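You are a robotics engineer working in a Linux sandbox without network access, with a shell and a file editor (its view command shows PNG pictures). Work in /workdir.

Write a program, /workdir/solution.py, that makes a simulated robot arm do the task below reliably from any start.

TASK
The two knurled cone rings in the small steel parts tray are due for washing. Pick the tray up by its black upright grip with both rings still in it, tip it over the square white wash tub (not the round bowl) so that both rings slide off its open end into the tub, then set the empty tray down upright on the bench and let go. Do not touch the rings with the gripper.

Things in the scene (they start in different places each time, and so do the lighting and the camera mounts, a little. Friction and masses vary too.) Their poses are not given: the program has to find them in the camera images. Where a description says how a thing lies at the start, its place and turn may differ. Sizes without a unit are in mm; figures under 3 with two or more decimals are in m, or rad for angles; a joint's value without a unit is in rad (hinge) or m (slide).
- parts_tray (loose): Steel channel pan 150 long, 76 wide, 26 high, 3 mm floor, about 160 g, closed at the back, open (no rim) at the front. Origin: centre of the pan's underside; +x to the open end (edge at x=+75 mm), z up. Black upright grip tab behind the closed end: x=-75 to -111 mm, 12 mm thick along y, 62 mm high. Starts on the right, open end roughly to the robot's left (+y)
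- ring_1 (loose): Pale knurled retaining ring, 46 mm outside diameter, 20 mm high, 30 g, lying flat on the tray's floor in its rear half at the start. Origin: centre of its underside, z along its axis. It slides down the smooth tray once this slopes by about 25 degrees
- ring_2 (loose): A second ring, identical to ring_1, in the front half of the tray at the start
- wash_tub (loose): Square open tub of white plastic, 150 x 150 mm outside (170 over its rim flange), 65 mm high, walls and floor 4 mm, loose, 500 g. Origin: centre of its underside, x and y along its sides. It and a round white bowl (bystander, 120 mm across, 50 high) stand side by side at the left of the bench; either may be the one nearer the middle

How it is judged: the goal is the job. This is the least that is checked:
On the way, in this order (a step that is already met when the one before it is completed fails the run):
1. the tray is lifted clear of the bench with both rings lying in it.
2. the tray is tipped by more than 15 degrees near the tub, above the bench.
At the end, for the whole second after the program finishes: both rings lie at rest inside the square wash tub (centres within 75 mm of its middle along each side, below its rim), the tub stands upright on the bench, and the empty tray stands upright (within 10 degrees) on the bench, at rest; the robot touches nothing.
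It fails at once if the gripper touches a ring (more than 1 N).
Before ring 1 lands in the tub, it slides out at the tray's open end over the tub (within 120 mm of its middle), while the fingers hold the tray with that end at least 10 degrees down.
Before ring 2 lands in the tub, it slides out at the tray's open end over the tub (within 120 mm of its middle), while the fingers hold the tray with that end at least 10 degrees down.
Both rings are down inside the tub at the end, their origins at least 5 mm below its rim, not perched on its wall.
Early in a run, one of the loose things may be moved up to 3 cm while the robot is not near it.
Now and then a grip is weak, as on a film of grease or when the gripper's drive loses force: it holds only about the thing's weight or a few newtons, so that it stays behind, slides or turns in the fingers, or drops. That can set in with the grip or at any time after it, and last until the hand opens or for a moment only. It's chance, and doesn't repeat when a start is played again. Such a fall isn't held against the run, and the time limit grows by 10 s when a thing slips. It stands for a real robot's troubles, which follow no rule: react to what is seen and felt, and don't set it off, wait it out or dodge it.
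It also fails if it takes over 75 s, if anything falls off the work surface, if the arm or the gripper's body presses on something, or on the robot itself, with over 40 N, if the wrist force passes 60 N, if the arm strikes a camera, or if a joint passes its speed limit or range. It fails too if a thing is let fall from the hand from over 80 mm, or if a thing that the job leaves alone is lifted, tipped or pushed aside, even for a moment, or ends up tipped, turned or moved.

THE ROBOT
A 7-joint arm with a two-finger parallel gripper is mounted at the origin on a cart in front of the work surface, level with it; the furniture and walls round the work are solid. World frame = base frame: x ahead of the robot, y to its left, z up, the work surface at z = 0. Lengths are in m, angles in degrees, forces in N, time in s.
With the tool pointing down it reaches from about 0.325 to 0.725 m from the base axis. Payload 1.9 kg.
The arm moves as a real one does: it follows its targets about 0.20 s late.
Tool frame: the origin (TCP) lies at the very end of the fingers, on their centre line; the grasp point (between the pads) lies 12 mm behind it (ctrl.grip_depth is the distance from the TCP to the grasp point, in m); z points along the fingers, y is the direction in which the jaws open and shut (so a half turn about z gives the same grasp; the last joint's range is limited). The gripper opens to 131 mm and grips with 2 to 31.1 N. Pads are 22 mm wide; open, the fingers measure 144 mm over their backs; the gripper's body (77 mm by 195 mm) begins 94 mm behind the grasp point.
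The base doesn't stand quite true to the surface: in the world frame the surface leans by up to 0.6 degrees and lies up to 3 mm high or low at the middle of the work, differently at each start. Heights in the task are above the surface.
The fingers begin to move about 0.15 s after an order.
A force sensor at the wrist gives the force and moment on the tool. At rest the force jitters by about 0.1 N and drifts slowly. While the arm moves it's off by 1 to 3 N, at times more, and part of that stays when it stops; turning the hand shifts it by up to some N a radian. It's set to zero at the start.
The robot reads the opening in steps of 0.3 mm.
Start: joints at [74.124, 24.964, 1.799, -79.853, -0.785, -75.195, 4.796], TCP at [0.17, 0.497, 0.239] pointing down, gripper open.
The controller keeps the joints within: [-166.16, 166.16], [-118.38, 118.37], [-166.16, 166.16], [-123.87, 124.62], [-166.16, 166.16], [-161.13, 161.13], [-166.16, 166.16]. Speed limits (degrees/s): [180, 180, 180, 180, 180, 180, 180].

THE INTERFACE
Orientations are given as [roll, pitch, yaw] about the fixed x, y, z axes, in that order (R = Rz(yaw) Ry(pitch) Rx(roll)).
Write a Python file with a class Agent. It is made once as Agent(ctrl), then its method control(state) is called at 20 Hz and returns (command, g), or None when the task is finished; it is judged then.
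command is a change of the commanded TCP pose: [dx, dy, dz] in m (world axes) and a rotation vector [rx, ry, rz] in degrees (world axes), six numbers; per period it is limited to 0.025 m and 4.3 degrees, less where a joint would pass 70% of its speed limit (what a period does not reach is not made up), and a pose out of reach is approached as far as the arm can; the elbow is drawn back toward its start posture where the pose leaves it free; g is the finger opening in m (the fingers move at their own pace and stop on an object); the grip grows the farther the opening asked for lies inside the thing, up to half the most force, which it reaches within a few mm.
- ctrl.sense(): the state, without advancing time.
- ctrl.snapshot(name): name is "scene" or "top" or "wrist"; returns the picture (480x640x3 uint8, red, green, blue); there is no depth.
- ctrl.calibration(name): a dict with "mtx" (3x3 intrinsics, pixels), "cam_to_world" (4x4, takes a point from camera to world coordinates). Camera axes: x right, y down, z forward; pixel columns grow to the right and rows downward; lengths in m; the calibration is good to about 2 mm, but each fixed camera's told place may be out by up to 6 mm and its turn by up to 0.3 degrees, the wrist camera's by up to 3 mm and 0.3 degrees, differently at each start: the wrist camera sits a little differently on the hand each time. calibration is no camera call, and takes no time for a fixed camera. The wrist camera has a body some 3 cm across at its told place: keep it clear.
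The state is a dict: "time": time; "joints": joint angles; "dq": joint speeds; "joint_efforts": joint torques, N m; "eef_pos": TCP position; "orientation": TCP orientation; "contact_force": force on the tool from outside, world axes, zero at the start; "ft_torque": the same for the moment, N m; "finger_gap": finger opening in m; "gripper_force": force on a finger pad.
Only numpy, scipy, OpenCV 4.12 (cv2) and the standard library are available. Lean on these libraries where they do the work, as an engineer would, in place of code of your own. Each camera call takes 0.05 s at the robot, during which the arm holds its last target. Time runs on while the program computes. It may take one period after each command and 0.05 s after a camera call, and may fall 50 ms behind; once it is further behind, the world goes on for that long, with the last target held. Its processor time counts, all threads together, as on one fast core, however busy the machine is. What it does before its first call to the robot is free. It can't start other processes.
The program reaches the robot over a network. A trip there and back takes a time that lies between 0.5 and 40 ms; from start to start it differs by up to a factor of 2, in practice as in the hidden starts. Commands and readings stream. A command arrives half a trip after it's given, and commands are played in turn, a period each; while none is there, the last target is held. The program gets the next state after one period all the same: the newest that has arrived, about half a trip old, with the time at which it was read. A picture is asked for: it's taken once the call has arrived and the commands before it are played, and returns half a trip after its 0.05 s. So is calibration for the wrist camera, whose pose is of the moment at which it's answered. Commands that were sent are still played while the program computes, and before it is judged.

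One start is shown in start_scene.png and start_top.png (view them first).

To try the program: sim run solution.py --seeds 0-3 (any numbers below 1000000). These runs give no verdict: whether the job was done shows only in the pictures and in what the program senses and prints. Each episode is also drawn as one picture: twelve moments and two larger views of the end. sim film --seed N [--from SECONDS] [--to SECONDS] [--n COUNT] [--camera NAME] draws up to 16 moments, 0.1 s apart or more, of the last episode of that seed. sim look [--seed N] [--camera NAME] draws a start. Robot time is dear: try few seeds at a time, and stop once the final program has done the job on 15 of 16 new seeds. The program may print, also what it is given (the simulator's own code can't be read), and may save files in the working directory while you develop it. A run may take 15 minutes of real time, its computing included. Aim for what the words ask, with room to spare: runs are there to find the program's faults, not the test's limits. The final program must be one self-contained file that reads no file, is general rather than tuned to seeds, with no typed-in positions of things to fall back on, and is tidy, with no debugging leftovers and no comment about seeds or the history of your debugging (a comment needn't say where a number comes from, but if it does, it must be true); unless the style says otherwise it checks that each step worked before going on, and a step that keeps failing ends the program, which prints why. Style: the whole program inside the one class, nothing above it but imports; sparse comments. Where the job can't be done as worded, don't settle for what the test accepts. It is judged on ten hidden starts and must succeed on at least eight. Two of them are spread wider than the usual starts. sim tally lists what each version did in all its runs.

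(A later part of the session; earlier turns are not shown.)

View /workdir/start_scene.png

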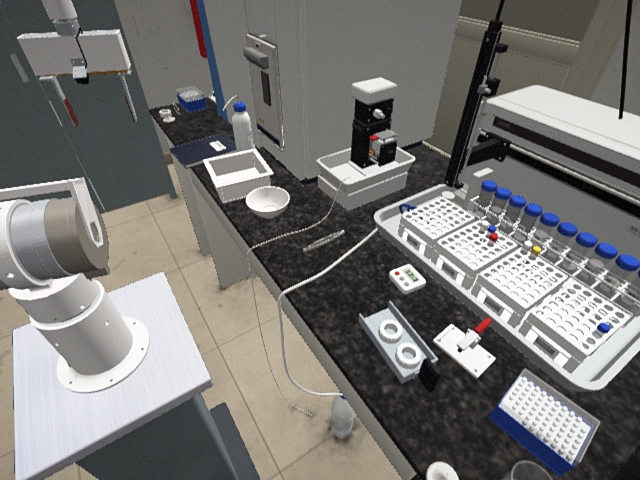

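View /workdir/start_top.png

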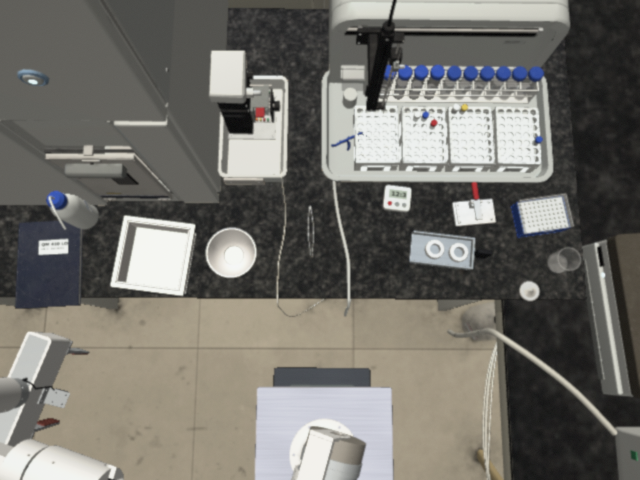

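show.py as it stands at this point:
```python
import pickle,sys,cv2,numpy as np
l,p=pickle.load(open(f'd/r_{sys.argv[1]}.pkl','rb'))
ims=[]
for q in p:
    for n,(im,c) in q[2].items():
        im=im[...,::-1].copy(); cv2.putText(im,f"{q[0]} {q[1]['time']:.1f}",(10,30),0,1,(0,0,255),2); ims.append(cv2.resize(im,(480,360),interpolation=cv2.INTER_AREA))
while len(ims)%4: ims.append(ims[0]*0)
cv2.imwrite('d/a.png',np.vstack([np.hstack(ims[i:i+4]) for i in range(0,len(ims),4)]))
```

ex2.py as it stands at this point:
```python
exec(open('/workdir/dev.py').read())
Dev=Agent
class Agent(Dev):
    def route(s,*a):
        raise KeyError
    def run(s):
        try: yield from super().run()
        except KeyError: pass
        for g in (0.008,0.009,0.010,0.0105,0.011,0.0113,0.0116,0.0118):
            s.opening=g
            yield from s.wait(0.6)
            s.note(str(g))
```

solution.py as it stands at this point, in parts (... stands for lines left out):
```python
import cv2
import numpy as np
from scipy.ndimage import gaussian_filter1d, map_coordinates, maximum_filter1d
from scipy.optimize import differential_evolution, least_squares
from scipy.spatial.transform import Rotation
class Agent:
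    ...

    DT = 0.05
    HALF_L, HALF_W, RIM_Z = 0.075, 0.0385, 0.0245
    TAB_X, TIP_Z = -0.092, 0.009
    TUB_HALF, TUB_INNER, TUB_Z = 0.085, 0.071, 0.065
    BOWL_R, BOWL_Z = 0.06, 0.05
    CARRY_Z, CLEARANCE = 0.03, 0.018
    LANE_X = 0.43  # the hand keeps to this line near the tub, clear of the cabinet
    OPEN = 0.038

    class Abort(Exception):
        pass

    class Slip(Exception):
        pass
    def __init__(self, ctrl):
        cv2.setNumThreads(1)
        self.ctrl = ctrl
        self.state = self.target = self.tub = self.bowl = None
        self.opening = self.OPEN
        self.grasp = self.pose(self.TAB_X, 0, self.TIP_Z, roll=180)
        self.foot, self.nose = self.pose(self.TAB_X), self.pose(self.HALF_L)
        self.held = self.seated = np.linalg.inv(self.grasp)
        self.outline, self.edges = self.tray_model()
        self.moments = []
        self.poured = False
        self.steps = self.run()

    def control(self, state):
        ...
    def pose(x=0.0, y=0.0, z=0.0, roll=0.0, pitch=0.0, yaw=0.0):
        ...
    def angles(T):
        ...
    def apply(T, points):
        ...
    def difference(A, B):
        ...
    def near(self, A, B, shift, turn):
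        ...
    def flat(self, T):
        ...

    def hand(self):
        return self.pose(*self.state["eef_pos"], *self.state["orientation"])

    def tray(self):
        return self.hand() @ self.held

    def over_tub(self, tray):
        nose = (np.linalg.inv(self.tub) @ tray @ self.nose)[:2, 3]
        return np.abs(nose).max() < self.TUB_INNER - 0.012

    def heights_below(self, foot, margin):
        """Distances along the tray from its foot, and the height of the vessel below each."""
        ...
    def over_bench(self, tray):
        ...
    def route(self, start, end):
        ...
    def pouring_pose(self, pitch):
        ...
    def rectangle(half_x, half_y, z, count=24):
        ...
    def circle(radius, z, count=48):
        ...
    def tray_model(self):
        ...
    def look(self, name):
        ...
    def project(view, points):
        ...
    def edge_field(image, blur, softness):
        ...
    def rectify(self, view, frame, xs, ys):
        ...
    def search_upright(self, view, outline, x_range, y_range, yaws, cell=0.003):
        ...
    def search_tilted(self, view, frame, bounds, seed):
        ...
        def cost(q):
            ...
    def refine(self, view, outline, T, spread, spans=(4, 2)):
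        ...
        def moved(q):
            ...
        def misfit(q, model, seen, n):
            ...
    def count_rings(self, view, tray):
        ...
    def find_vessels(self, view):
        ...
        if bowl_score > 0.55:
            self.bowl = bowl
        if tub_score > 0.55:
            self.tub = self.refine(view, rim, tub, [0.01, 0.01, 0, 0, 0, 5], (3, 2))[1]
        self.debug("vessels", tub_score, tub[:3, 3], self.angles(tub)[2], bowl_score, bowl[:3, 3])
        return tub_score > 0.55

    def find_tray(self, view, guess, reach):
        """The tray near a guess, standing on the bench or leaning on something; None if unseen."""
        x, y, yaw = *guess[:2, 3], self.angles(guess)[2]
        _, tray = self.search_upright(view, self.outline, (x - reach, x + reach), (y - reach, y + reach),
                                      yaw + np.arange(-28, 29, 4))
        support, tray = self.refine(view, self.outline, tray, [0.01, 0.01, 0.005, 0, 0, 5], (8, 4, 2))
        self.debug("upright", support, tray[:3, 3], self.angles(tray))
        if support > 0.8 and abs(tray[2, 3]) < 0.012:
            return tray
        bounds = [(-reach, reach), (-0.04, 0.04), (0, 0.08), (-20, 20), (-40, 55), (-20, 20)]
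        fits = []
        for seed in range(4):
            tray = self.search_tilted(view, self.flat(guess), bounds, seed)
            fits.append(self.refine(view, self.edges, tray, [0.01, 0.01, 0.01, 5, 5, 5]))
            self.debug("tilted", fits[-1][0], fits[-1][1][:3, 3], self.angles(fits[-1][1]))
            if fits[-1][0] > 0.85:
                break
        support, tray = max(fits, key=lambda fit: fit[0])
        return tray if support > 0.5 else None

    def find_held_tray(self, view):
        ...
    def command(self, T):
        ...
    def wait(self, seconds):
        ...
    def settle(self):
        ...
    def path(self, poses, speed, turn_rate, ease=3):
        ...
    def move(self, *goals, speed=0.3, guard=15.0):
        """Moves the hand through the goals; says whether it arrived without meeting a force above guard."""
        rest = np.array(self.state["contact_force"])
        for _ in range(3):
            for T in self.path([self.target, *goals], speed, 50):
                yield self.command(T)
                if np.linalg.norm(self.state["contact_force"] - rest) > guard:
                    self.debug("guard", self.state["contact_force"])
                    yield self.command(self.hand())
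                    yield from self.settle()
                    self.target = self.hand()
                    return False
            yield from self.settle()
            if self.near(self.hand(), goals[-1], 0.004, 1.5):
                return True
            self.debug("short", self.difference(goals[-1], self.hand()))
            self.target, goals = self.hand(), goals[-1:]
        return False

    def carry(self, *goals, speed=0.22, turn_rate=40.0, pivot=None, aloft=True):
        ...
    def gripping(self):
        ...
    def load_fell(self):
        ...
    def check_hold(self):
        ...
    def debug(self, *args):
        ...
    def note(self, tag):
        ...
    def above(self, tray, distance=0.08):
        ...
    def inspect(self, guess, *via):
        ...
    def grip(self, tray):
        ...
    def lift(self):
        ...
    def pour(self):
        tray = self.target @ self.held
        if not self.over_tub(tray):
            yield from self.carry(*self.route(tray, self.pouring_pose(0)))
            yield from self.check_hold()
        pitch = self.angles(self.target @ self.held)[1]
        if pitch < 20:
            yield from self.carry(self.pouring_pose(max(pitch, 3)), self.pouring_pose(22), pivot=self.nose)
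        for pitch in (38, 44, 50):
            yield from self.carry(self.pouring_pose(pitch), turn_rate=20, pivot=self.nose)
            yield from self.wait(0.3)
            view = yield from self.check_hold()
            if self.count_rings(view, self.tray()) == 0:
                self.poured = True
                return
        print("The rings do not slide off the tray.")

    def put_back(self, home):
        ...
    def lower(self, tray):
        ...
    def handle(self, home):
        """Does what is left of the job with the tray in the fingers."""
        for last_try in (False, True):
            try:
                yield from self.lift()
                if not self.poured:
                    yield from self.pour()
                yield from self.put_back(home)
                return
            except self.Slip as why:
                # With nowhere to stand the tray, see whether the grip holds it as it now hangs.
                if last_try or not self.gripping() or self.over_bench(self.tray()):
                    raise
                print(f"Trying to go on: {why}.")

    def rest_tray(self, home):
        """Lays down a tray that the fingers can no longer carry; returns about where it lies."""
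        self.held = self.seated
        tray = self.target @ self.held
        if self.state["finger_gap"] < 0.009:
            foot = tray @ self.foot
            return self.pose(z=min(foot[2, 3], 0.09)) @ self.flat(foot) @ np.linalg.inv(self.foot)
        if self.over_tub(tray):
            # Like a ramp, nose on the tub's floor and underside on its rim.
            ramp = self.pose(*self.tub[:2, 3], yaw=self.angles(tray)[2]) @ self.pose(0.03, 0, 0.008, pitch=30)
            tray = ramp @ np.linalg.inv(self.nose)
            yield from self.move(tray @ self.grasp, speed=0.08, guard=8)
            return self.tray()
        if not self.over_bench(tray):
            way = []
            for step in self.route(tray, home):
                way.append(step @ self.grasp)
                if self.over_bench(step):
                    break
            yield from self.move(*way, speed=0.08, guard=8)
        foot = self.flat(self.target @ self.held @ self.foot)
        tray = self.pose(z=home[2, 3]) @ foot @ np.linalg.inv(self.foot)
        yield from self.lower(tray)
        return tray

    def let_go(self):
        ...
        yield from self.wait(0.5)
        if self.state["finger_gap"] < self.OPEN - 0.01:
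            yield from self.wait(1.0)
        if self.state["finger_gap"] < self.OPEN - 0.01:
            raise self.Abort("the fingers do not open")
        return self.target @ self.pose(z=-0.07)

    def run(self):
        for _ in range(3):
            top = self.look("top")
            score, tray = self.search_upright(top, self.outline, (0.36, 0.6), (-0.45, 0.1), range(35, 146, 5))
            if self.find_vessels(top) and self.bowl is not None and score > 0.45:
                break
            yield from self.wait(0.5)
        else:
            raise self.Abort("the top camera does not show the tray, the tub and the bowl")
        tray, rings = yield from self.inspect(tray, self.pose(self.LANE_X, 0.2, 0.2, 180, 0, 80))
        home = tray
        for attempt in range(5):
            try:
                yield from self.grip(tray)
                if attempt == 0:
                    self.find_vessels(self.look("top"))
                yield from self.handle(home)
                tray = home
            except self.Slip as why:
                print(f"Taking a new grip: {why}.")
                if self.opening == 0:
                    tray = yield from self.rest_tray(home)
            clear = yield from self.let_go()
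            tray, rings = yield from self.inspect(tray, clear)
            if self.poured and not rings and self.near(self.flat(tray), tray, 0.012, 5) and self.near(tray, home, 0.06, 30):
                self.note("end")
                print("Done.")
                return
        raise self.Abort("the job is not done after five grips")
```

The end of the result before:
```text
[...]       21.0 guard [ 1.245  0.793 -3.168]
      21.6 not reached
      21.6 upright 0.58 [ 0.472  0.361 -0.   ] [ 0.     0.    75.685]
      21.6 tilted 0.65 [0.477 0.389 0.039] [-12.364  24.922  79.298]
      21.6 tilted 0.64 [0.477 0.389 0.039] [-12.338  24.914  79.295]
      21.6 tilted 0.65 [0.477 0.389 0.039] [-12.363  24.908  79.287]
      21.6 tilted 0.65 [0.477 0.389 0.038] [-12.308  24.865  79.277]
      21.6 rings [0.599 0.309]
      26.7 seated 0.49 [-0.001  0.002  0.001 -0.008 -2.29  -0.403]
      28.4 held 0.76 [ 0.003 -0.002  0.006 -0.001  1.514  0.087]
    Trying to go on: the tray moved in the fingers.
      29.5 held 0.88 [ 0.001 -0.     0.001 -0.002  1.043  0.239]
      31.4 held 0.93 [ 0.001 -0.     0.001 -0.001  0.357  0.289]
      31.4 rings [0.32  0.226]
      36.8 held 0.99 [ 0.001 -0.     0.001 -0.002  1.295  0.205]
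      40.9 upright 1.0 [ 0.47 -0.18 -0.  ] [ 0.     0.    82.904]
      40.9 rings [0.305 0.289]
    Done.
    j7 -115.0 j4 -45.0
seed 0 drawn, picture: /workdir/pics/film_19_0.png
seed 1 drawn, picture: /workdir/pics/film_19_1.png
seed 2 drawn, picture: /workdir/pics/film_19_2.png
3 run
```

```bash
cd /workdir; python3 show.py 261794; cp d/a.png d/c.png; python3 show.py 234722
```

View /workdir/d/a.png

View /workdir/d/c.png

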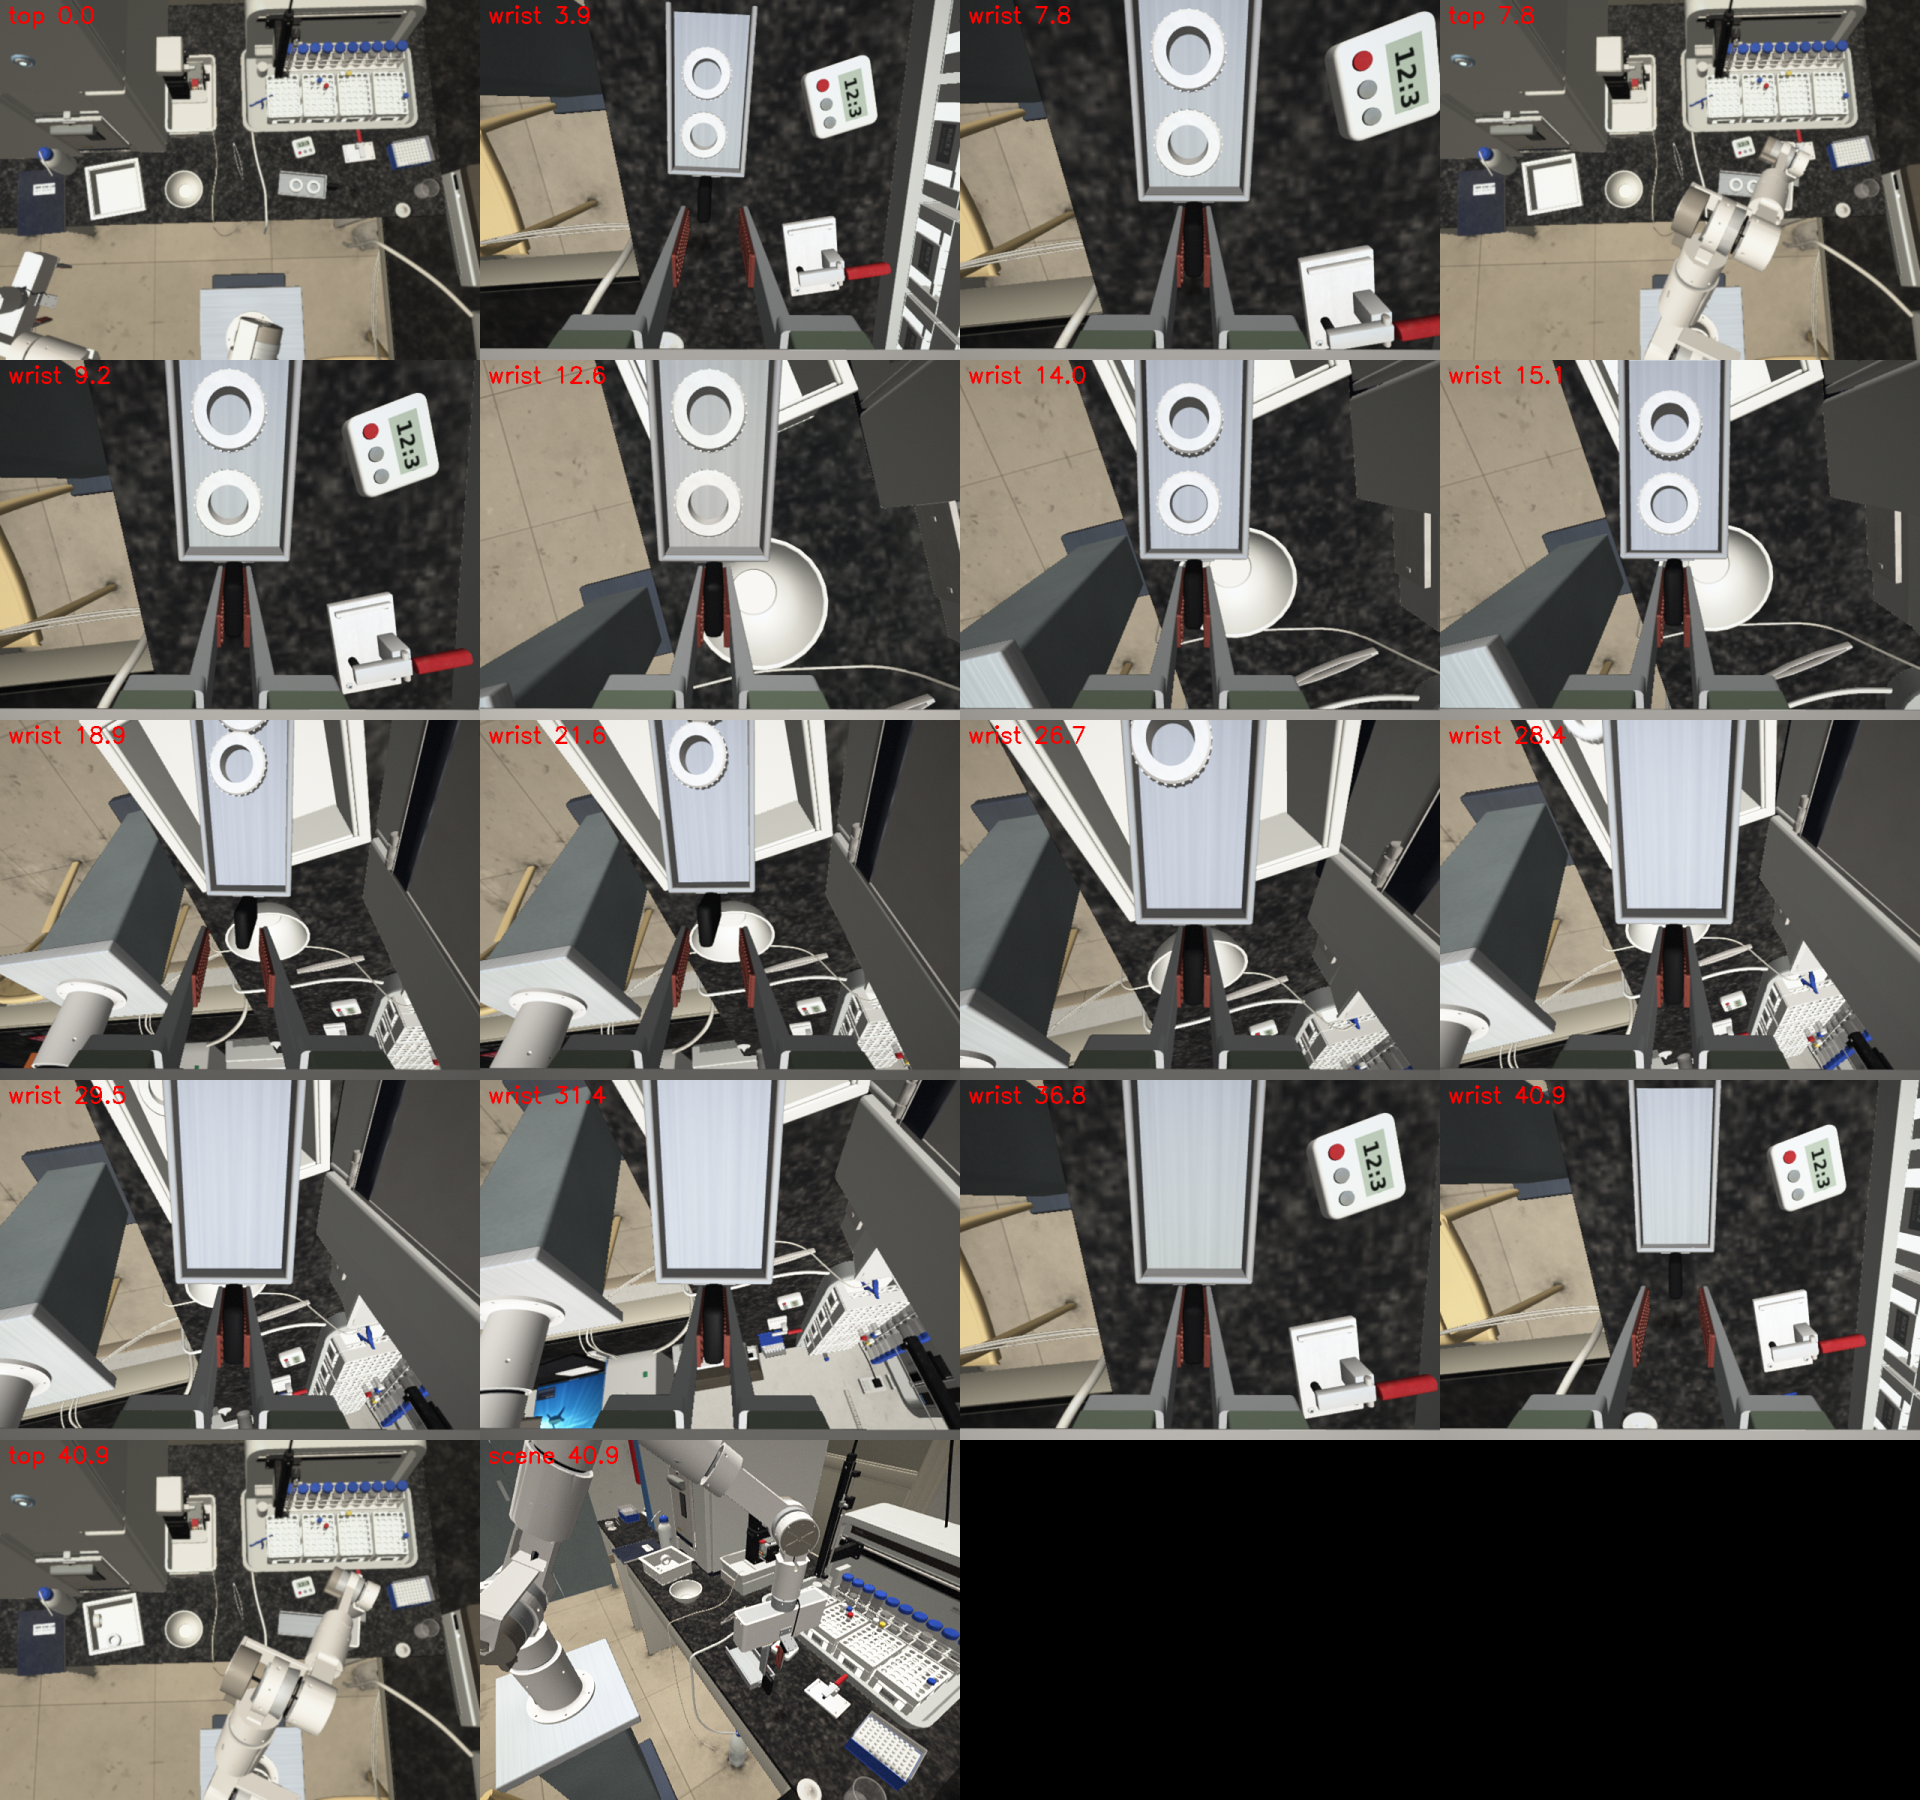

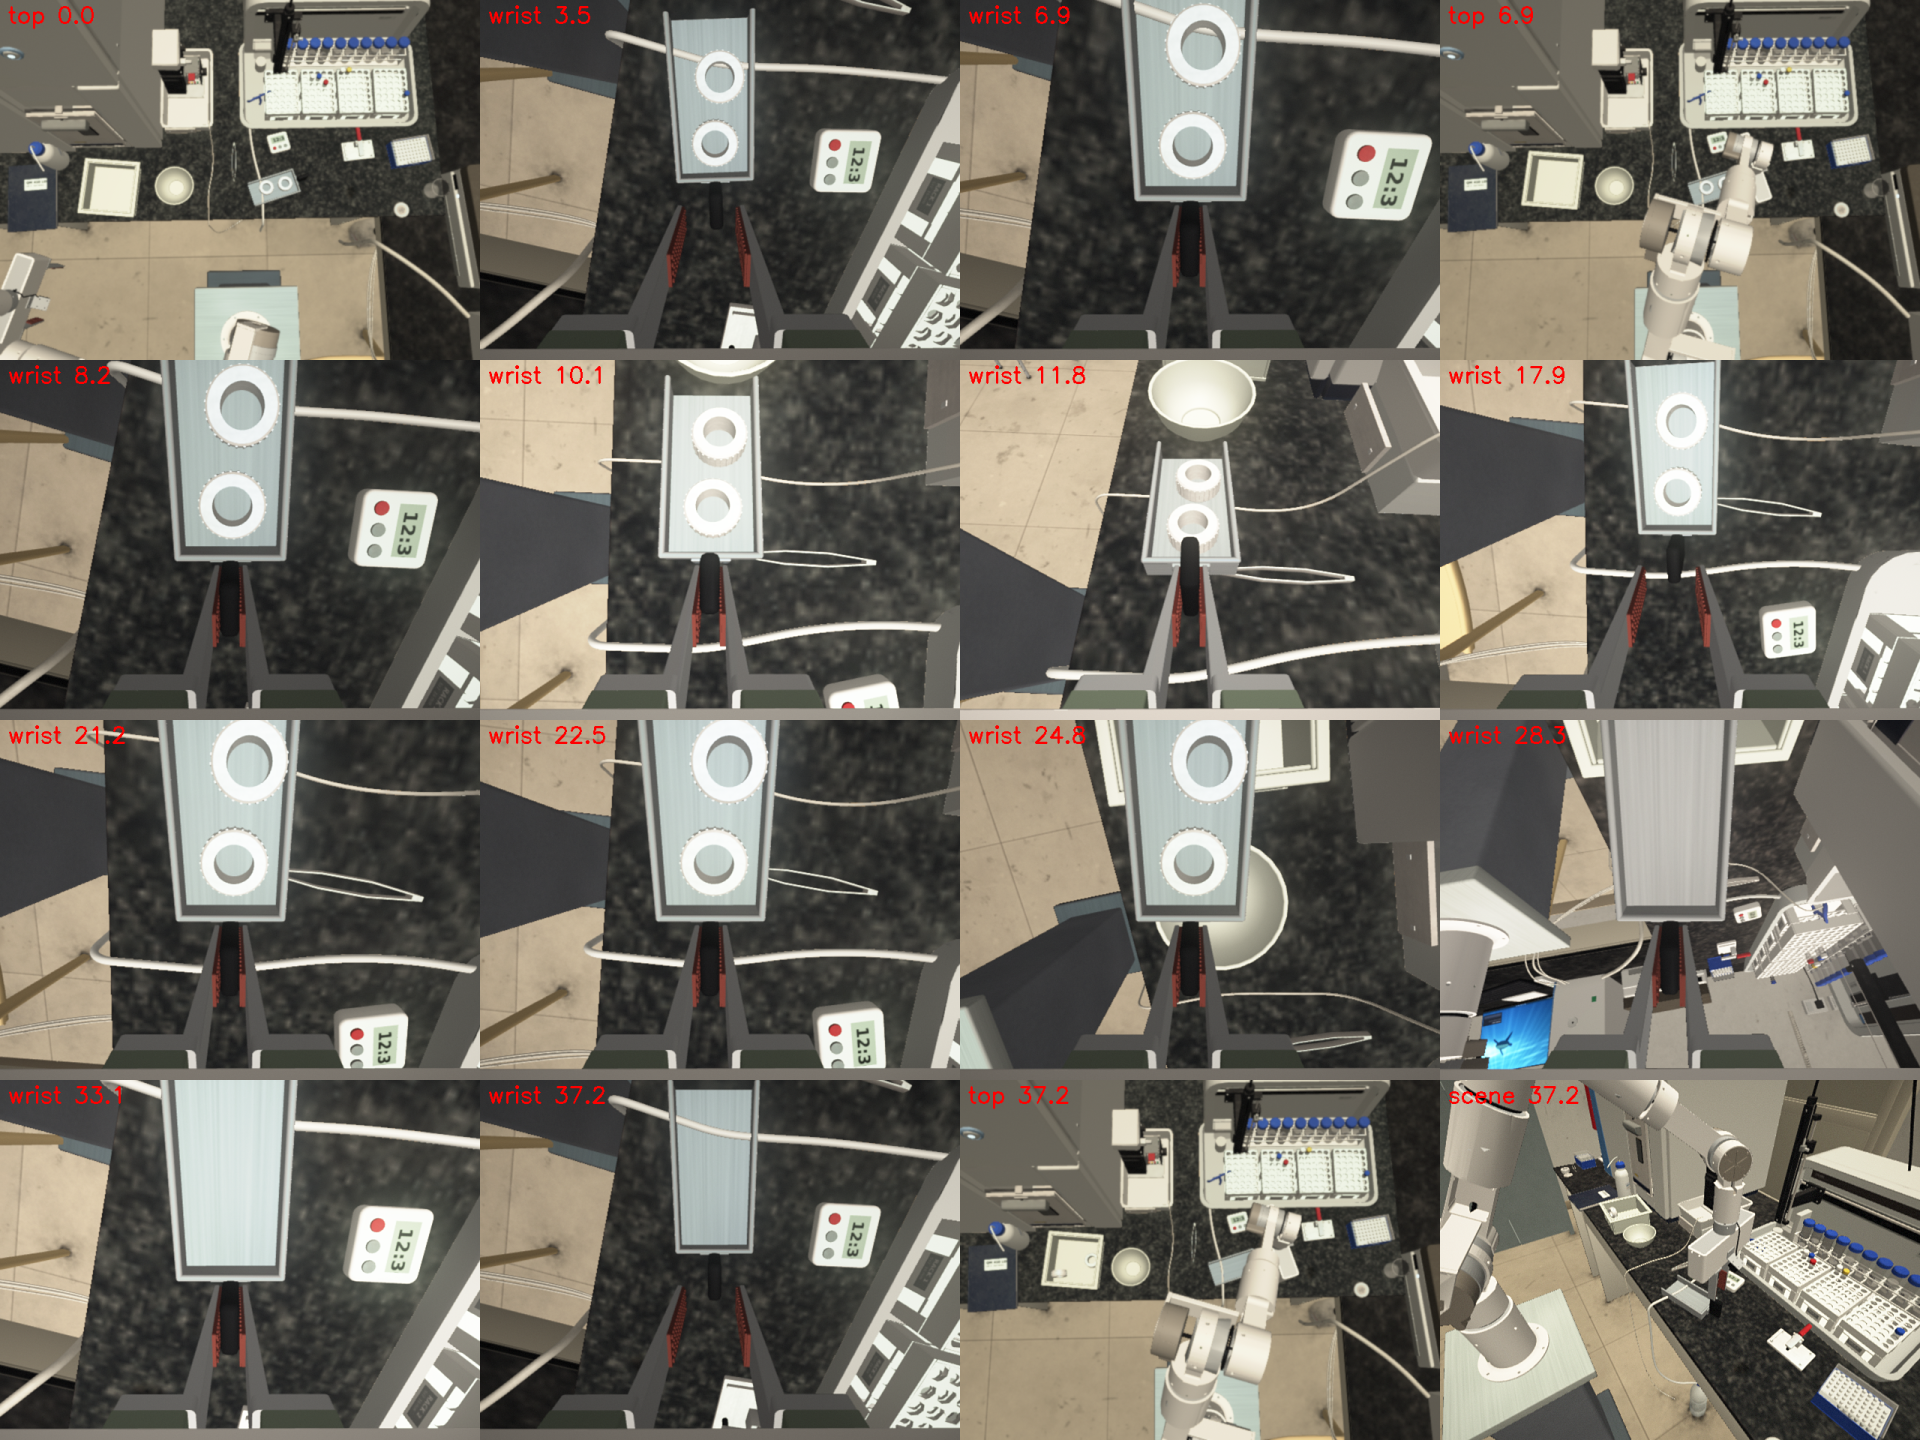

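```bash
cd /workdir; cat > clr.py <<'E'
import pickle,sys,numpy as np
from solution import Agent as A
np.set_printoptions(precision=3,suppress=True,linewidth=200)
C=np.array([[x,y,z] for x in(-.0385,.0385) for y in(-.0975,.0975) for z in(-.106,-.18)])
def corner(s):
    P=A.apply(A.pose(*s['eef_pos'],*s['orientation']),C); return P[np.argsort(-P[:,0])[:2]]
if __name__=='__main__':
    l,p=pickle.load(open('d/r_234722.pkl','rb'))
    for s in l[::2]:
        if 16<s['time']<19 or 20.5<s['time']<21.5 or 30.5<s['time']<31: print(round(s['time'],2),s['eef_pos'],s['orientation'],s['contact_force'],s['ft_torque'],corner(s).ravel())
E
python3 clr.py
```

```text
16.08 [0.443 0.273 0.103] [179.517  11.436  75.452] [-0.652  0.587  0.838] [ 0.139 -0.048  0.01 ] [0.554 0.321 0.272 0.551 0.306 0.2  ]
16.18 [0.445 0.281 0.102] [179.586  14.209  75.484] [-1.038  0.214  0.548] [ 0.155 -0.04   0.01 ] [0.559 0.336 0.268 0.555 0.318 0.196]
16.28 [0.448 0.288 0.101] [179.645  16.997  75.508] [ 0.282 -0.108  1.561] [ 0.17  -0.04   0.004] [0.564 0.351 0.263 0.559 0.33  0.192]
16.38 [0.451 0.296 0.101] [179.699  19.784  75.532] [-0.326 -0.852  2.651] [ 0.171 -0.047 -0.006] [0.569 0.366 0.257 0.563 0.342 0.188]
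16.48 [0.454 0.303 0.1  ] [179.748  22.497  75.557] [-0.434 -0.837  2.264] [ 0.164 -0.046 -0.016] [0.574 0.381 0.252 0.567 0.353 0.183]
16.58 [0.457 0.31  0.099] [179.786  24.98   75.573] [-0.393 -0.033  2.867] [ 0.145 -0.036 -0.024] [0.578 0.394 0.246 0.571 0.363 0.179]
16.68 [0.458 0.316 0.098] [179.812  27.028  75.567] [-1.758  0.916  3.251] [ 0.112 -0.025 -0.033] [0.581 0.404 0.241 0.573 0.371 0.175]
16.78 [0.458 0.32  0.098] [179.881  28.609  75.263] [-7.596 -0.991  5.091] [ 0.012 -0.06  -0.278] [0.582 0.411 0.238 0.573 0.377 0.173]
16.88 [0.458 0.322 0.096] [-179.974   28.895   75.74 ] [-3.992  1.681  5.778] [ 0.07   0.054 -0.063] [0.582 0.415 0.235 0.573 0.381 0.171]
16.98 [0.458 0.322 0.096] [179.967  28.226  75.767] [-1.808  2.339  3.005] [ 0.48   0.175 -0.055] [0.582 0.414 0.237 0.573 0.38  0.171]
17.08 [0.459 0.321 0.096] [179.817  27.959  75.545] [-1.591  3.333  1.262] [ 0.55  -0.015  0.012] [0.582 0.411 0.237 0.574 0.378 0.172]
17.18 [0.459 0.319 0.096] [179.794  27.925  75.424] [-2.814  1.835 -0.037] [ 0.505 -0.015  0.015] [0.582 0.409 0.238 0.574 0.376 0.172]
17.28 [0.458 0.319 0.097] [179.809  27.884  75.387] [-2.673  2.223 -0.31 ] [0.54  0.023 0.018] [0.582 0.409 0.238 0.574 0.375 0.173]
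17.38 [0.458 0.318 0.097] [179.811  27.883  75.322] [-3.608  2.437 -0.849] [0.508 0.055 0.012] [0.582 0.408 0.238 0.574 0.375 0.173]
17.48 [0.458 0.317 0.098] [179.734  27.988  75.176] [-4.765  0.565 -0.711] [ 0.322  0.164 -0.072] [0.582 0.407 0.239 0.574 0.374 0.173]
17.58 [0.458 0.317 0.098] [179.725  28.005  75.131] [-5.68   0.625 -0.492] [ 0.298  0.185 -0.106] [0.582 0.407 0.239 0.574 0.373 0.174]
17.68 [0.458 0.317 0.098] [179.739  28.008  75.156] [-5.84   0.501 -0.993] [ 0.285  0.196 -0.09 ] [0.582 0.407 0.239 0.574 0.373 0.174]
17.78 [0.458 0.317 0.098] [179.737  28.005  75.154] [-5.885  0.493 -0.739] [ 0.287  0.201 -0.094] [0.582 0.407 0.239 0.574 0.373 0.174]
17.88 [0.458 0.317 0.098] [179.736  28.005  75.15 ] [-5.831  0.467 -0.86 ] [ 0.286  0.208 -0.091] [0.582 0.407 0.239 0.574 0.373 0.174]
17.98 [0.458 0.317 0.098] [179.769  28.052  75.193] [-5.199  0.671 -1.017] [ 0.294  0.218 -0.067] [0.582 0.407 0.239 0.574 0.373 0.174]
18.08 [0.458 0.317 0.1  ] [179.864  28.219  75.062] [-6.333 -0.742 -1.828] [ 0.271  0.306 -0.211] [0.582 0.407 0.24  0.573 0.373 0.175]
18.18 [0.457 0.32  0.106] [-179.977   28.3     74.996] [-8.224 -2.607 -2.506] [ 0.26   0.481 -0.361] [0.582 0.41  0.246 0.573 0.376 0.181]
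18.28 [0.456 0.326 0.117] [-179.626   28.419   75.09 ] [-14.087  -2.252  -3.233] [ 0.245  0.761 -0.581] [0.582 0.416 0.256 0.573 0.382 0.191]
18.38 [0.455 0.335 0.131] [-179.234   28.463   75.393] [-18.492  -4.449  -4.597] [ 0.252  1.06  -0.791] [0.582 0.425 0.269 0.572 0.391 0.204]
18.48 [0.455 0.344 0.144] [-178.885   28.456   75.728] [-23.242  -2.722  -6.188] [ 0.253  1.344 -0.961] [0.582 0.435 0.282 0.572 0.401 0.217]
18.58 [0.455 0.35  0.149] [-178.615   28.118   76.379] [-20.641   2.194  -3.479] [ 0.629  0.909 -0.432] [0.582 0.441 0.288 0.572 0.407 0.223]
18.68 [0.456 0.349 0.149] [-178.879   28.232   76.27 ] [-15.613   3.634   3.026] [ 0.319  0.283 -0.038] [0.582 0.44  0.287 0.572 0.406 0.222]
18.78 [0.455 0.346 0.148] [-179.023   28.432   75.845] [-13.324   3.077   3.126] [ 0.264  0.147 -0.1  ] [0.582 0.437 0.286 0.572 0.403 0.221]
18.88 [0.455 0.345 0.147] [-178.986   28.5     75.763] [-13.039   2.441   2.676] [ 0.261  0.132 -0.104] [0.582 0.436 0.285 0.572 0.402 0.22 ]
20.64 [0.455 0.345 0.146] [-178.948   28.549   75.736] [-13.07    2.645   2.776] [ 0.267  0.149 -0.091] [0.582 0.435 0.284 0.572 0.401 0.219]
20.74 [0.455 0.345 0.146] [-178.961   28.537   75.736] [-13.031   2.816   3.077] [ 0.268  0.131 -0.079] [0.582 0.435 0.284 0.572 0.401 0.219]
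20.84 [0.455 0.344 0.146] [-179.015   28.444   75.816] [-11.601   2.591   1.965] [ 0.299  0.17  -0.038] [0.582 0.435 0.284 0.572 0.401 0.219]
20.94 [0.457 0.342 0.145] [-179.676   28.355   75.752] [-5.377  0.529 -0.82 ] [ 0.319  0.174 -0.027] [0.582 0.434 0.284 0.573 0.4   0.219]
21.04 [0.461 0.339 0.145] [178.716  28.023  75.697] [ 1.245  0.793 -3.168] [0.451 0.304 0.099] [0.581 0.431 0.288 0.574 0.397 0.223]
21.14 [0.459 0.339 0.146] [176.876  27.654  76.097] [-1.615 -2.289 -4.016] [ 0.353  0.247 -0.057] [0.572 0.434 0.292 0.568 0.4   0.227]
21.24 [0.457 0.342 0.148] [176.885  27.205  76.392] [-9.227  3.39  -2.803] [ 0.446  0.428 -0.28 ] [0.57  0.437 0.295 0.566 0.403 0.229]
21.34 [0.464 0.335 0.144] [177.129  27.627  75.974] [-1.204 -0.16  -4.435] [0.419 0.353 0.002] [0.579 0.429 0.289 0.574 0.395 0.224]
21.44 [0.466 0.333 0.143] [177.158  27.697  75.599] [-0.497 -1.688 -5.526] [ 0.507  0.41  -0.15 ] [0.581 0.427 0.289 0.576 0.393 0.223]
30.54 [0.445 0.29  0.173] [169.285  34.056  77.013] [-0.192  1.034 -2.693] [0.413 0.065 0.002] [0.542 0.37  0.253 0.538 0.413 0.313]
30.64 [0.443 0.286 0.174] [169.592  35.672  76.644] [-0.435 -0.453 -1.163] [0.443 0.049 0.   ] [0.541 0.368 0.251 0.538 0.412 0.31 ]
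30.74 [0.441 0.283 0.175] [169.834  36.979  76.348] [ 0.121  0.164 -1.312] [ 0.455  0.057 -0.002] [0.54  0.366 0.249 0.538 0.412 0.307]
30.84 [0.439 0.281 0.175] [169.965  37.846  76.096] [-0.136 -0.177 -1.522] [0.457 0.042 0.001] [0.54  0.364 0.247 0.538 0.411 0.305]
30.94 [0.439 0.28  0.176] [170.027  38.327  75.928] [-0.115 -0.397 -1.188] [0.471 0.035 0.004] [0.54  0.363 0.247 0.538 0.41  0.304]
```

```bash
cd /workdir; python3 - <<'E'
s=open('solution.py').read()
def rep(a,b):
    global s
    assert s.count(a)==1,a
    s=s.replace(a,b)
rep("""    LANE_X = 0.43  # the hand keeps to this line near the tub, clear of the cabinet
""","""    KEEP_OUT = 0.555, 0.24  # the fixed cabinet behind the tub lies beyond this x and y
    LANE_X = 0.43  # the hand keeps to this line near the tub
""")
rep("""    def over_tub(self, tray):""",'''    def clear_of_cabinet(self, hand):
        """The hand pose, rolled about the pads as far as needed to keep its body off the cabinet."""
        body = np.array([[x, y, z] for x in (-0.039, 0.039) for y in (-0.098, 0.098) for z in (-0.105, -0.18)])
        for roll in range(0, -21, -1):
            rolled = hand @ self.pose(z=-0.025, roll=roll) @ self.pose(z=0.025)
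            if not (self.apply(rolled, body)[:, :2] > self.KEEP_OUT).all(1).any():
                break
        return rolled

    def over_tub(self, tray):''')
rep("""        rest = np.array(self.state["contact_force"])
""","""        goals = [self.clear_of_cabinet(T) for T in goals]
        rest = np.array(self.state["contact_force"])
""")
rep("""        if support > 0.8 and abs(tray[2, 3]) < 0.012:
            return tray
""","""        spread = [0.01, 0.01, 0.01, 5, 5, 5]
        if support > 0.8 and abs(tray[2, 3]) < 0.015:
            _, propped = self.refine(view, self.edges, tray, spread)
            self.debug("propped", propped[:3, 3], self.angles(propped))
            return tray if self.near(propped, tray, 0.01, 2.5) else propped
""")
rep("""        fits = []
        for seed in range(4):
            tray = self.search_tilted(view, self.flat(guess), bounds, seed)
            fits.append(self.refine(view, self.edges, tray, [0.01, 0.01, 0.01, 5, 5, 5]))
""","""        fits = []
        for seed in range(3):
            tray = self.search_tilted(view, self.flat(guess), bounds, seed)
            fits.append(self.refine(view, self.edges, tray, spread))
""")
rep("""                if last_try or not self.gripping() or self.over_bench(self.tray()):
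""","""                high = self.over_tub(self.tray()) or self.state["eef_pos"][2] > self.CARRY_Z + 0.025
                if last_try or not (high and self.gripping()):
""")
rep("self.pose(0.03, 0, 0.008, pitch=30)","self.pose(0.03, 0, 0.01, pitch=30)")
rep("""    def find_tray(self""",'''    def tub_floor(self, view):
        grid = np.arange(-0.062, 0.062, 0.002)
        return self.rectify(view, self.tub @ self.pose(z=0.02), grid, grid)

    def find_tray(self''')
rep("""            yield from self.carry(*self.route(tray, self.pouring_pose(0)))
            yield from self.check_hold()
""","""            yield from self.carry(*self.route(tray, self.pouring_pose(0)))
            view = yield from self.check_hold()
            if self.count_rings(view, self.tray()) < 2:
                print("Fewer than two rings are seen in the tray before pouring.")
""")
a=s.index("    def run(self):")
s=s[:a]+'''    def survey(self):
        """Finds the tub and the bowl, and returns about where the tray stands."""
        for _ in range(3):
            top = self.look("top")
            score, tray = self.search_upright(top, self.outline, (0.36, 0.6), (-0.45, 0.1), range(35, 146, 5))
            if self.find_vessels(top) and self.bowl is not None and score > 0.45:
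                return tray
            yield from self.wait(0.5)
        raise self.Abort("the top camera does not show the tray, the tub and the bowl")

    def confirm_tub(self):
        before = self.empty_tub
        top = self.look("top")
        if not self.find_vessels(top):
            raise self.Abort("the tub is no longer seen standing on the bench")
        self.debug("changed", (np.abs(self.tub_floor(top) - before) > 15).mean())
        if (np.abs(self.tub_floor(top) - before) > 15).mean() < 0.02:
            raise self.Abort("the tray is empty, but nothing is seen in the tub")

    def run(self):
        tray = yield from self.survey()
        tray, _ = yield from self.inspect(tray, self.pose(self.LANE_X, 0.2, 0.2, 180, 0, 80))
        home = tray
        for _ in range(5):
            try:
                yield from self.grip(tray)
                if self.empty_tub is None:
                    # The tub or the bowl may have been moved since the survey.
                    top = self.look("top")
                    self.find_vessels(top)
                    self.empty_tub = self.tub_floor(top)
                yield from self.handle(home)
                tray = home
            except self.Slip as why:
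                print(f"Taking a new grip: {why}.")
                if self.opening == 0:
                    tray = yield from self.rest_tray(home)
            clear = yield from self.let_go()
            tray, rings = yield from self.inspect(tray, clear)
            self.poured = self.poured and rings == 0
            if self.poured and self.near(tray, self.flat(tray), 0.012, 4) and self.near(tray, home, 0.06, 30):
                self.confirm_tub()
                print("Done: the tray is empty and stands on the bench.")
                return
        raise self.Abort("the job is not done after five grips")
'''
rep("self.tub = self.bowl = None","self.tub = self.bowl = self.empty_tub = None")
open('solution.py','w').write(s)
E
cat > ex3.py <<'E'
exec(open('/workdir/dev.py').read())
Dev=Agent
class Agent(Dev):
    def run(s):
        via=[s.pose(.43,.2,.2,180,0,80)]
        for x,y,yaw in ((0.48,-0.36,115),(0.5,-0.37,128),(0.40,-0.37,125),(0.5,-0.1,55)):
            ok=yield from s.move(*via,s.above(s.pose(x,y,yaw=yaw)),speed=0.4); via=[]
            print(ok,s.state['joints'])
E
echo '{"239000":[2.3,0.014,0.25],"226353":[7.5,0.0119,0.3],"260478":[7.0,0.014,0.3]}' > d/spec.json; sim run ex3.py --seeds 6;  sim run dev.py --seeds 3-5
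```

```text
seed 6: ran (11.72 s)
  peaks (forces smoothed over 0.04 s; joint_speed as a share of its limit): {'wrist_N': 0.71, 'joint_speed': 0.4}
  printed:
    243619 None
      4.1 short [-0.002 -0.002 -0.007 -0.826 -0.28   0.057]
    True [ -40.387   52.411    7.033  -55.514   -5.858  -72.424 -149.275]
    True [ -39.974   56.331   12.04   -47.172  -10.266  -77.314 -158.807]
    True [ -45.088   45.494    7.661  -69.344   -5.99   -65.558 -162.273]
    True [-10.278  31.707  -9.352 -98.078   6.368 -50.733 -77.283]
    j7 -162.0 j4 -47.0
seed 6 drawn, picture: /workdir/pics/film_20_6.png
1 run
seed 3: ran (42.21 s, 0.45 s of it while the program computed)
  peaks (forces smoothed over 0.04 s; joint_speed as a share of its limit): {'wrist_N': 25.28, 'joint_speed': 0.34}
  printed:
    239000 [2.3, 0.014, 0.25]
      0.0 vessels 0.82 [0.462 0.245 0.   ] -5.0 0.79 [0.438 0.41  0.   ]
      3.9 short [-0.001 -0.    -0.005 -0.504  0.242  0.023]
      5.4 upright 1.0 [ 0.433 -0.208 -0.001] [ 0.     0.    77.261]
      5.4 propped [ 0.433 -0.208 -0.   ] [-0.248  0.732 77.238]
      5.4 rings [0.651 0.647]
      8.8 seated 0.99 [ 0.001  0.     0.001 -0.    -0.3   -0.007]
      8.8 vessels 0.81 [0.483 0.236 0.   ] -5.0 0.79 [0.438 0.41  0.   ]
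      10.2 held 1.0 [-0.     0.    -0.     0.     0.019 -0.001]
      WEAK 10.8583 [ 0.414 -0.271  0.038]
      11.1 suspect [-0.169 -0.204 -0.205 -0.185 -0.199 -0.208 -0.218 -0.2   -0.184 -0.178 -0.175  0.017]
      weak over 11.0583
      11.5 held 0.32 [ 0.    -0.002  0.001  0.051  5.5   -1.064]
      11.5 held2 0.72 [-0.027 -0.002 -0.038 -0.153  7.527 -0.846]
    Taking a new grip: the tray moved in the fingers.
      12.1 guard [-2.248 -1.367 16.02 ]
      13.1 guard [-1.751  0.66  11.855]
      15.0 upright 0.96 [ 0.437 -0.125 -0.001] [ 0.     0.    75.567]
      15.0 propped [ 0.437 -0.125  0.001] [-0.537 -0.905 75.613]
      16.0 upright 0.96 [ 0.436 -0.125 -0.001] [ 0.     0.    75.501]
      16.0 propped [ 0.437 -0.125  0.001] [-0.326 -0.16  75.591]
      16.0 rings [0.704 0.647]
      19.4 seated 0.99 [ 0.001  0.     0.001  0.    -0.277  0.054]
      20.7 held 1.0 [-0.    -0.    -0.     0.     0.008 -0.013]
      23.4 held 0.38 [-0.003  0.    -0.004 -0.004 -7.268 -0.061]
      23.4 held2 0.86 [-0.012  0.    -0.028  0.    15.358  0.002]
    Trying to go on: the tray moved in the fingers.
      25.0 held 0.82 [-0.001  0.    -0.003 -0.     2.558  0.02 ]
      26.1 suspect [-0.176 -0.173 -0.183 -0.165 -0.168 -0.162 -0.15  -0.142 -0.136 -0.127 -0.07  -0.048]
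      26.6 held 0.81 [-0.001  0.    -0.003 -0.002  2.273  0.081]
      27.6 suspect [-0.074 -0.07  -0.071 -0.078 -0.047 -0.068 -0.05  -0.043 -0.015  0.011  0.042  0.074]
      28.0 held 0.8 [-0.001  0.    -0.002 -0.002  1.91   0.103]
      29.7 held 0.82 [-0.001  0.     0.002 -0.001  1.168  0.083]
      29.7 rings [0.302 0.262]
      30.3 suspect [-0.183 -0.194 -0.181 -0.179 -0.317 -0.412 -0.429 -0.353 -0.304  0.047  0.034]
      30.8 held 0.81 [ 0.     0.     0.002  0.    -0.155  0.026]
      35.6 held 0.9 [-0.001  0.     0.001 -0.001  1.621  0.04 ]
      40.6 upright 1.0 [ 0.433 -0.208 -0.001] [ 0.     0.    77.481]
      40.6 propped [ 0.433 -0.208  0.   ] [-0.271  0.928 77.466]
      40.6 rings [0.309 0.299]
      40.6 vessels 0.78 [0.489 0.272 0.   ] -15.0 0.7 [0.438 0.422 0.   ]
      40.6 changed 0.09
    Done: the tray is empty and stands on the bench.
    j7 -129.0 j4 -80.0
seed 4: ran (42.05 s, 2.44 s of it while the program computed)
  peaks (forces smoothed over 0.04 s; joint_speed as a share of its limit): {'wrist_N': 6.12, 'joint_speed': 0.39}
  printed:
    260478 [7.0, 0.014, 0.3]
      0.0 vessels 0.83 [0.456 0.338 0.   ] 0.0 0.82 [0.426 0.506 0.   ]
      4.1 upright 0.99 [ 0.461 -0.307  0.003] [ 0.     0.    68.884]
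      4.1 propped [ 0.461 -0.306  0.004] [ 0.037  0.675 68.872]
      4.1 rings [0.855 0.844]
      8.0 seated 1.0 [ 0.002  0.001  0.001 -0.     0.076  0.325]
      8.0 vessels 0.83 [0.474 0.332 0.   ] 0.0 0.81 [0.426 0.506 0.   ]
      9.4 held 0.99 [ 0.    -0.    -0.     0.     0.173 -0.041]
      13.4 held 0.91 [ 0.    -0.     0.    -0.    -0.052 -0.039]
      13.4 rings [0.884 0.766]
      WEAK 14.775 [0.43  0.15  0.128]
      15.0 suspect [-0.187 -0.174 -0.172 -0.168 -0.153 -0.143 -0.135 -0.122 -0.113 -0.103 -0.105 -0.096]
      weak over 14.975
    Taking a new grip: the tray fell from the fingers.
      17.4 upright 0.51 [ 0.449  0.203 -0.002] [ 0.     0.    71.821]
      17.4 tilted 0.59 [0.45  0.212 0.059] [  9.131 -25.752  74.571]
      17.4 tilted 0.54 [0.443 0.192 0.048] [ 13.214 -35.995  74.098]
      17.4 tilted 0.57 [0.446 0.202 0.056] [ 12.868 -26.594  74.862]
      20.4 upright 0.56 [0.45  0.211 0.011] [ 0.     0.    81.363]
      20.4 tilted 0.59 [0.448 0.22  0.031] [  3.985 -25.292  74.594]
      20.4 tilted 0.5 [0.445 0.205 0.029] [ 2.778  9.281 84.463]
      20.4 tilted 0.78 [0.452 0.215 0.051] [  6.62  -25.386  74.567]
      20.4 rings [0.617]
      24.9 seated 0.81 [-0.     0.001 -0.002 -0.001  0.24   0.344]
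      26.4 held 0.79 [-0.    -0.    -0.     0.     0.265 -0.095]
      30.1 held 0.88 [-0.001 -0.    -0.004  0.001  1.952 -0.063]
      30.1 rings [0.316 0.219]
      36.1 held 0.99 [-0.001 -0.    -0.004  0.003  2.638 -0.126]
      40.4 upright 0.86 [ 0.462 -0.309  0.004] [ 0.     0.    68.685]
      40.4 propped [ 0.462 -0.308  0.004] [ 0.263  0.967 68.716]
      40.4 rings [0.302 0.289]
      40.4 vessels 0.83 [0.474 0.332 0.   ] 0.0 0.81 [0.426 0.506 0.   ]
      40.4 changed 0.11
    Done: the tray is empty and stands on the bench.
    j7 -113.0 j4 -79.0
seed 5: ran (30.63 s, 0.23 s of it while the program computed)
  peaks (forces smoothed over 0.04 s; joint_speed as a share of its limit): {'wrist_N': 2.6, 'joint_speed': 0.34}
  printed:
    226353 [7.5, 0.0119, 0.3]
      0.0 vessels 0.83 [0.465 0.368 0.   ] 5.0 0.82 [0.429 0.191 0.   ]
      3.9 upright 1.0 [ 0.493 -0.219 -0.002] [ 0.     0.    67.332]
      3.9 propped [ 0.493 -0.219 -0.001] [ 0.008  0.742 67.335]
      3.9 rings [0.843 0.809]
      7.8 seated 0.99 [ 0.001 -0.     0.001  0.001 -0.578  0.164]
      7.8 vessels 0.8 [0.441 0.38  0.   ] 5.0 0.81 [0.429 0.191 0.   ]
      9.3 held 1.0 [ 0.    -0.    -0.     0.     0.012 -0.134]
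      13.1 held 0.86 [-0.    -0.    -0.    -0.    -0.256 -0.182]
      13.1 rings [0.808 0.749]
      WEAK 15.125 [0.43  0.204 0.15 ]
      weak over 15.425
      15.5 suspect [-0.107 -0.142 -0.09  -0.129 -0.125 -0.073 -0.083 -0.06  -0.048 -0.031  0.019 -0.003]
      15.9 held 0.8 [-0.004 -0.    -0.012 -0.004  6.063  0.066]
    Trying to go on: the tray moved in the fingers.
      17.1 held 0.85 [-0.    -0.    -0.003  0.007  2.953 -0.257]
      18.5 held 0.83 [-0.    -0.    -0.003  0.006  2.944 -0.24 ]
      18.5 rings [0.323 0.226]
      24.2 held 0.98 [-0.    -0.    -0.003  0.008  3.202 -0.288]
      29.0 upright 1.0 [ 0.495 -0.22  -0.002] [ 0.     0.    66.843]
      29.0 propped [ 0.495 -0.219 -0.001] [ 0.145  0.672 66.845]
      29.0 rings [0.309 0.289]
      29.0 vessels 0.8 [0.441 0.383 0.   ] 5.0 0.81 [0.429 0.191 0.   ]
      29.0 changed 0.13
    Done: the tray is empty and stands on the bench.
    j7 -114.0 j4 -80.0
seed 3 drawn, picture: /workdir/pics/film_23_3.png
seed 4 drawn, picture: /workdir/pics/film_23_4.png
seed 5 drawn, picture: /workdir/pics/film_23_5.png
3 run
```

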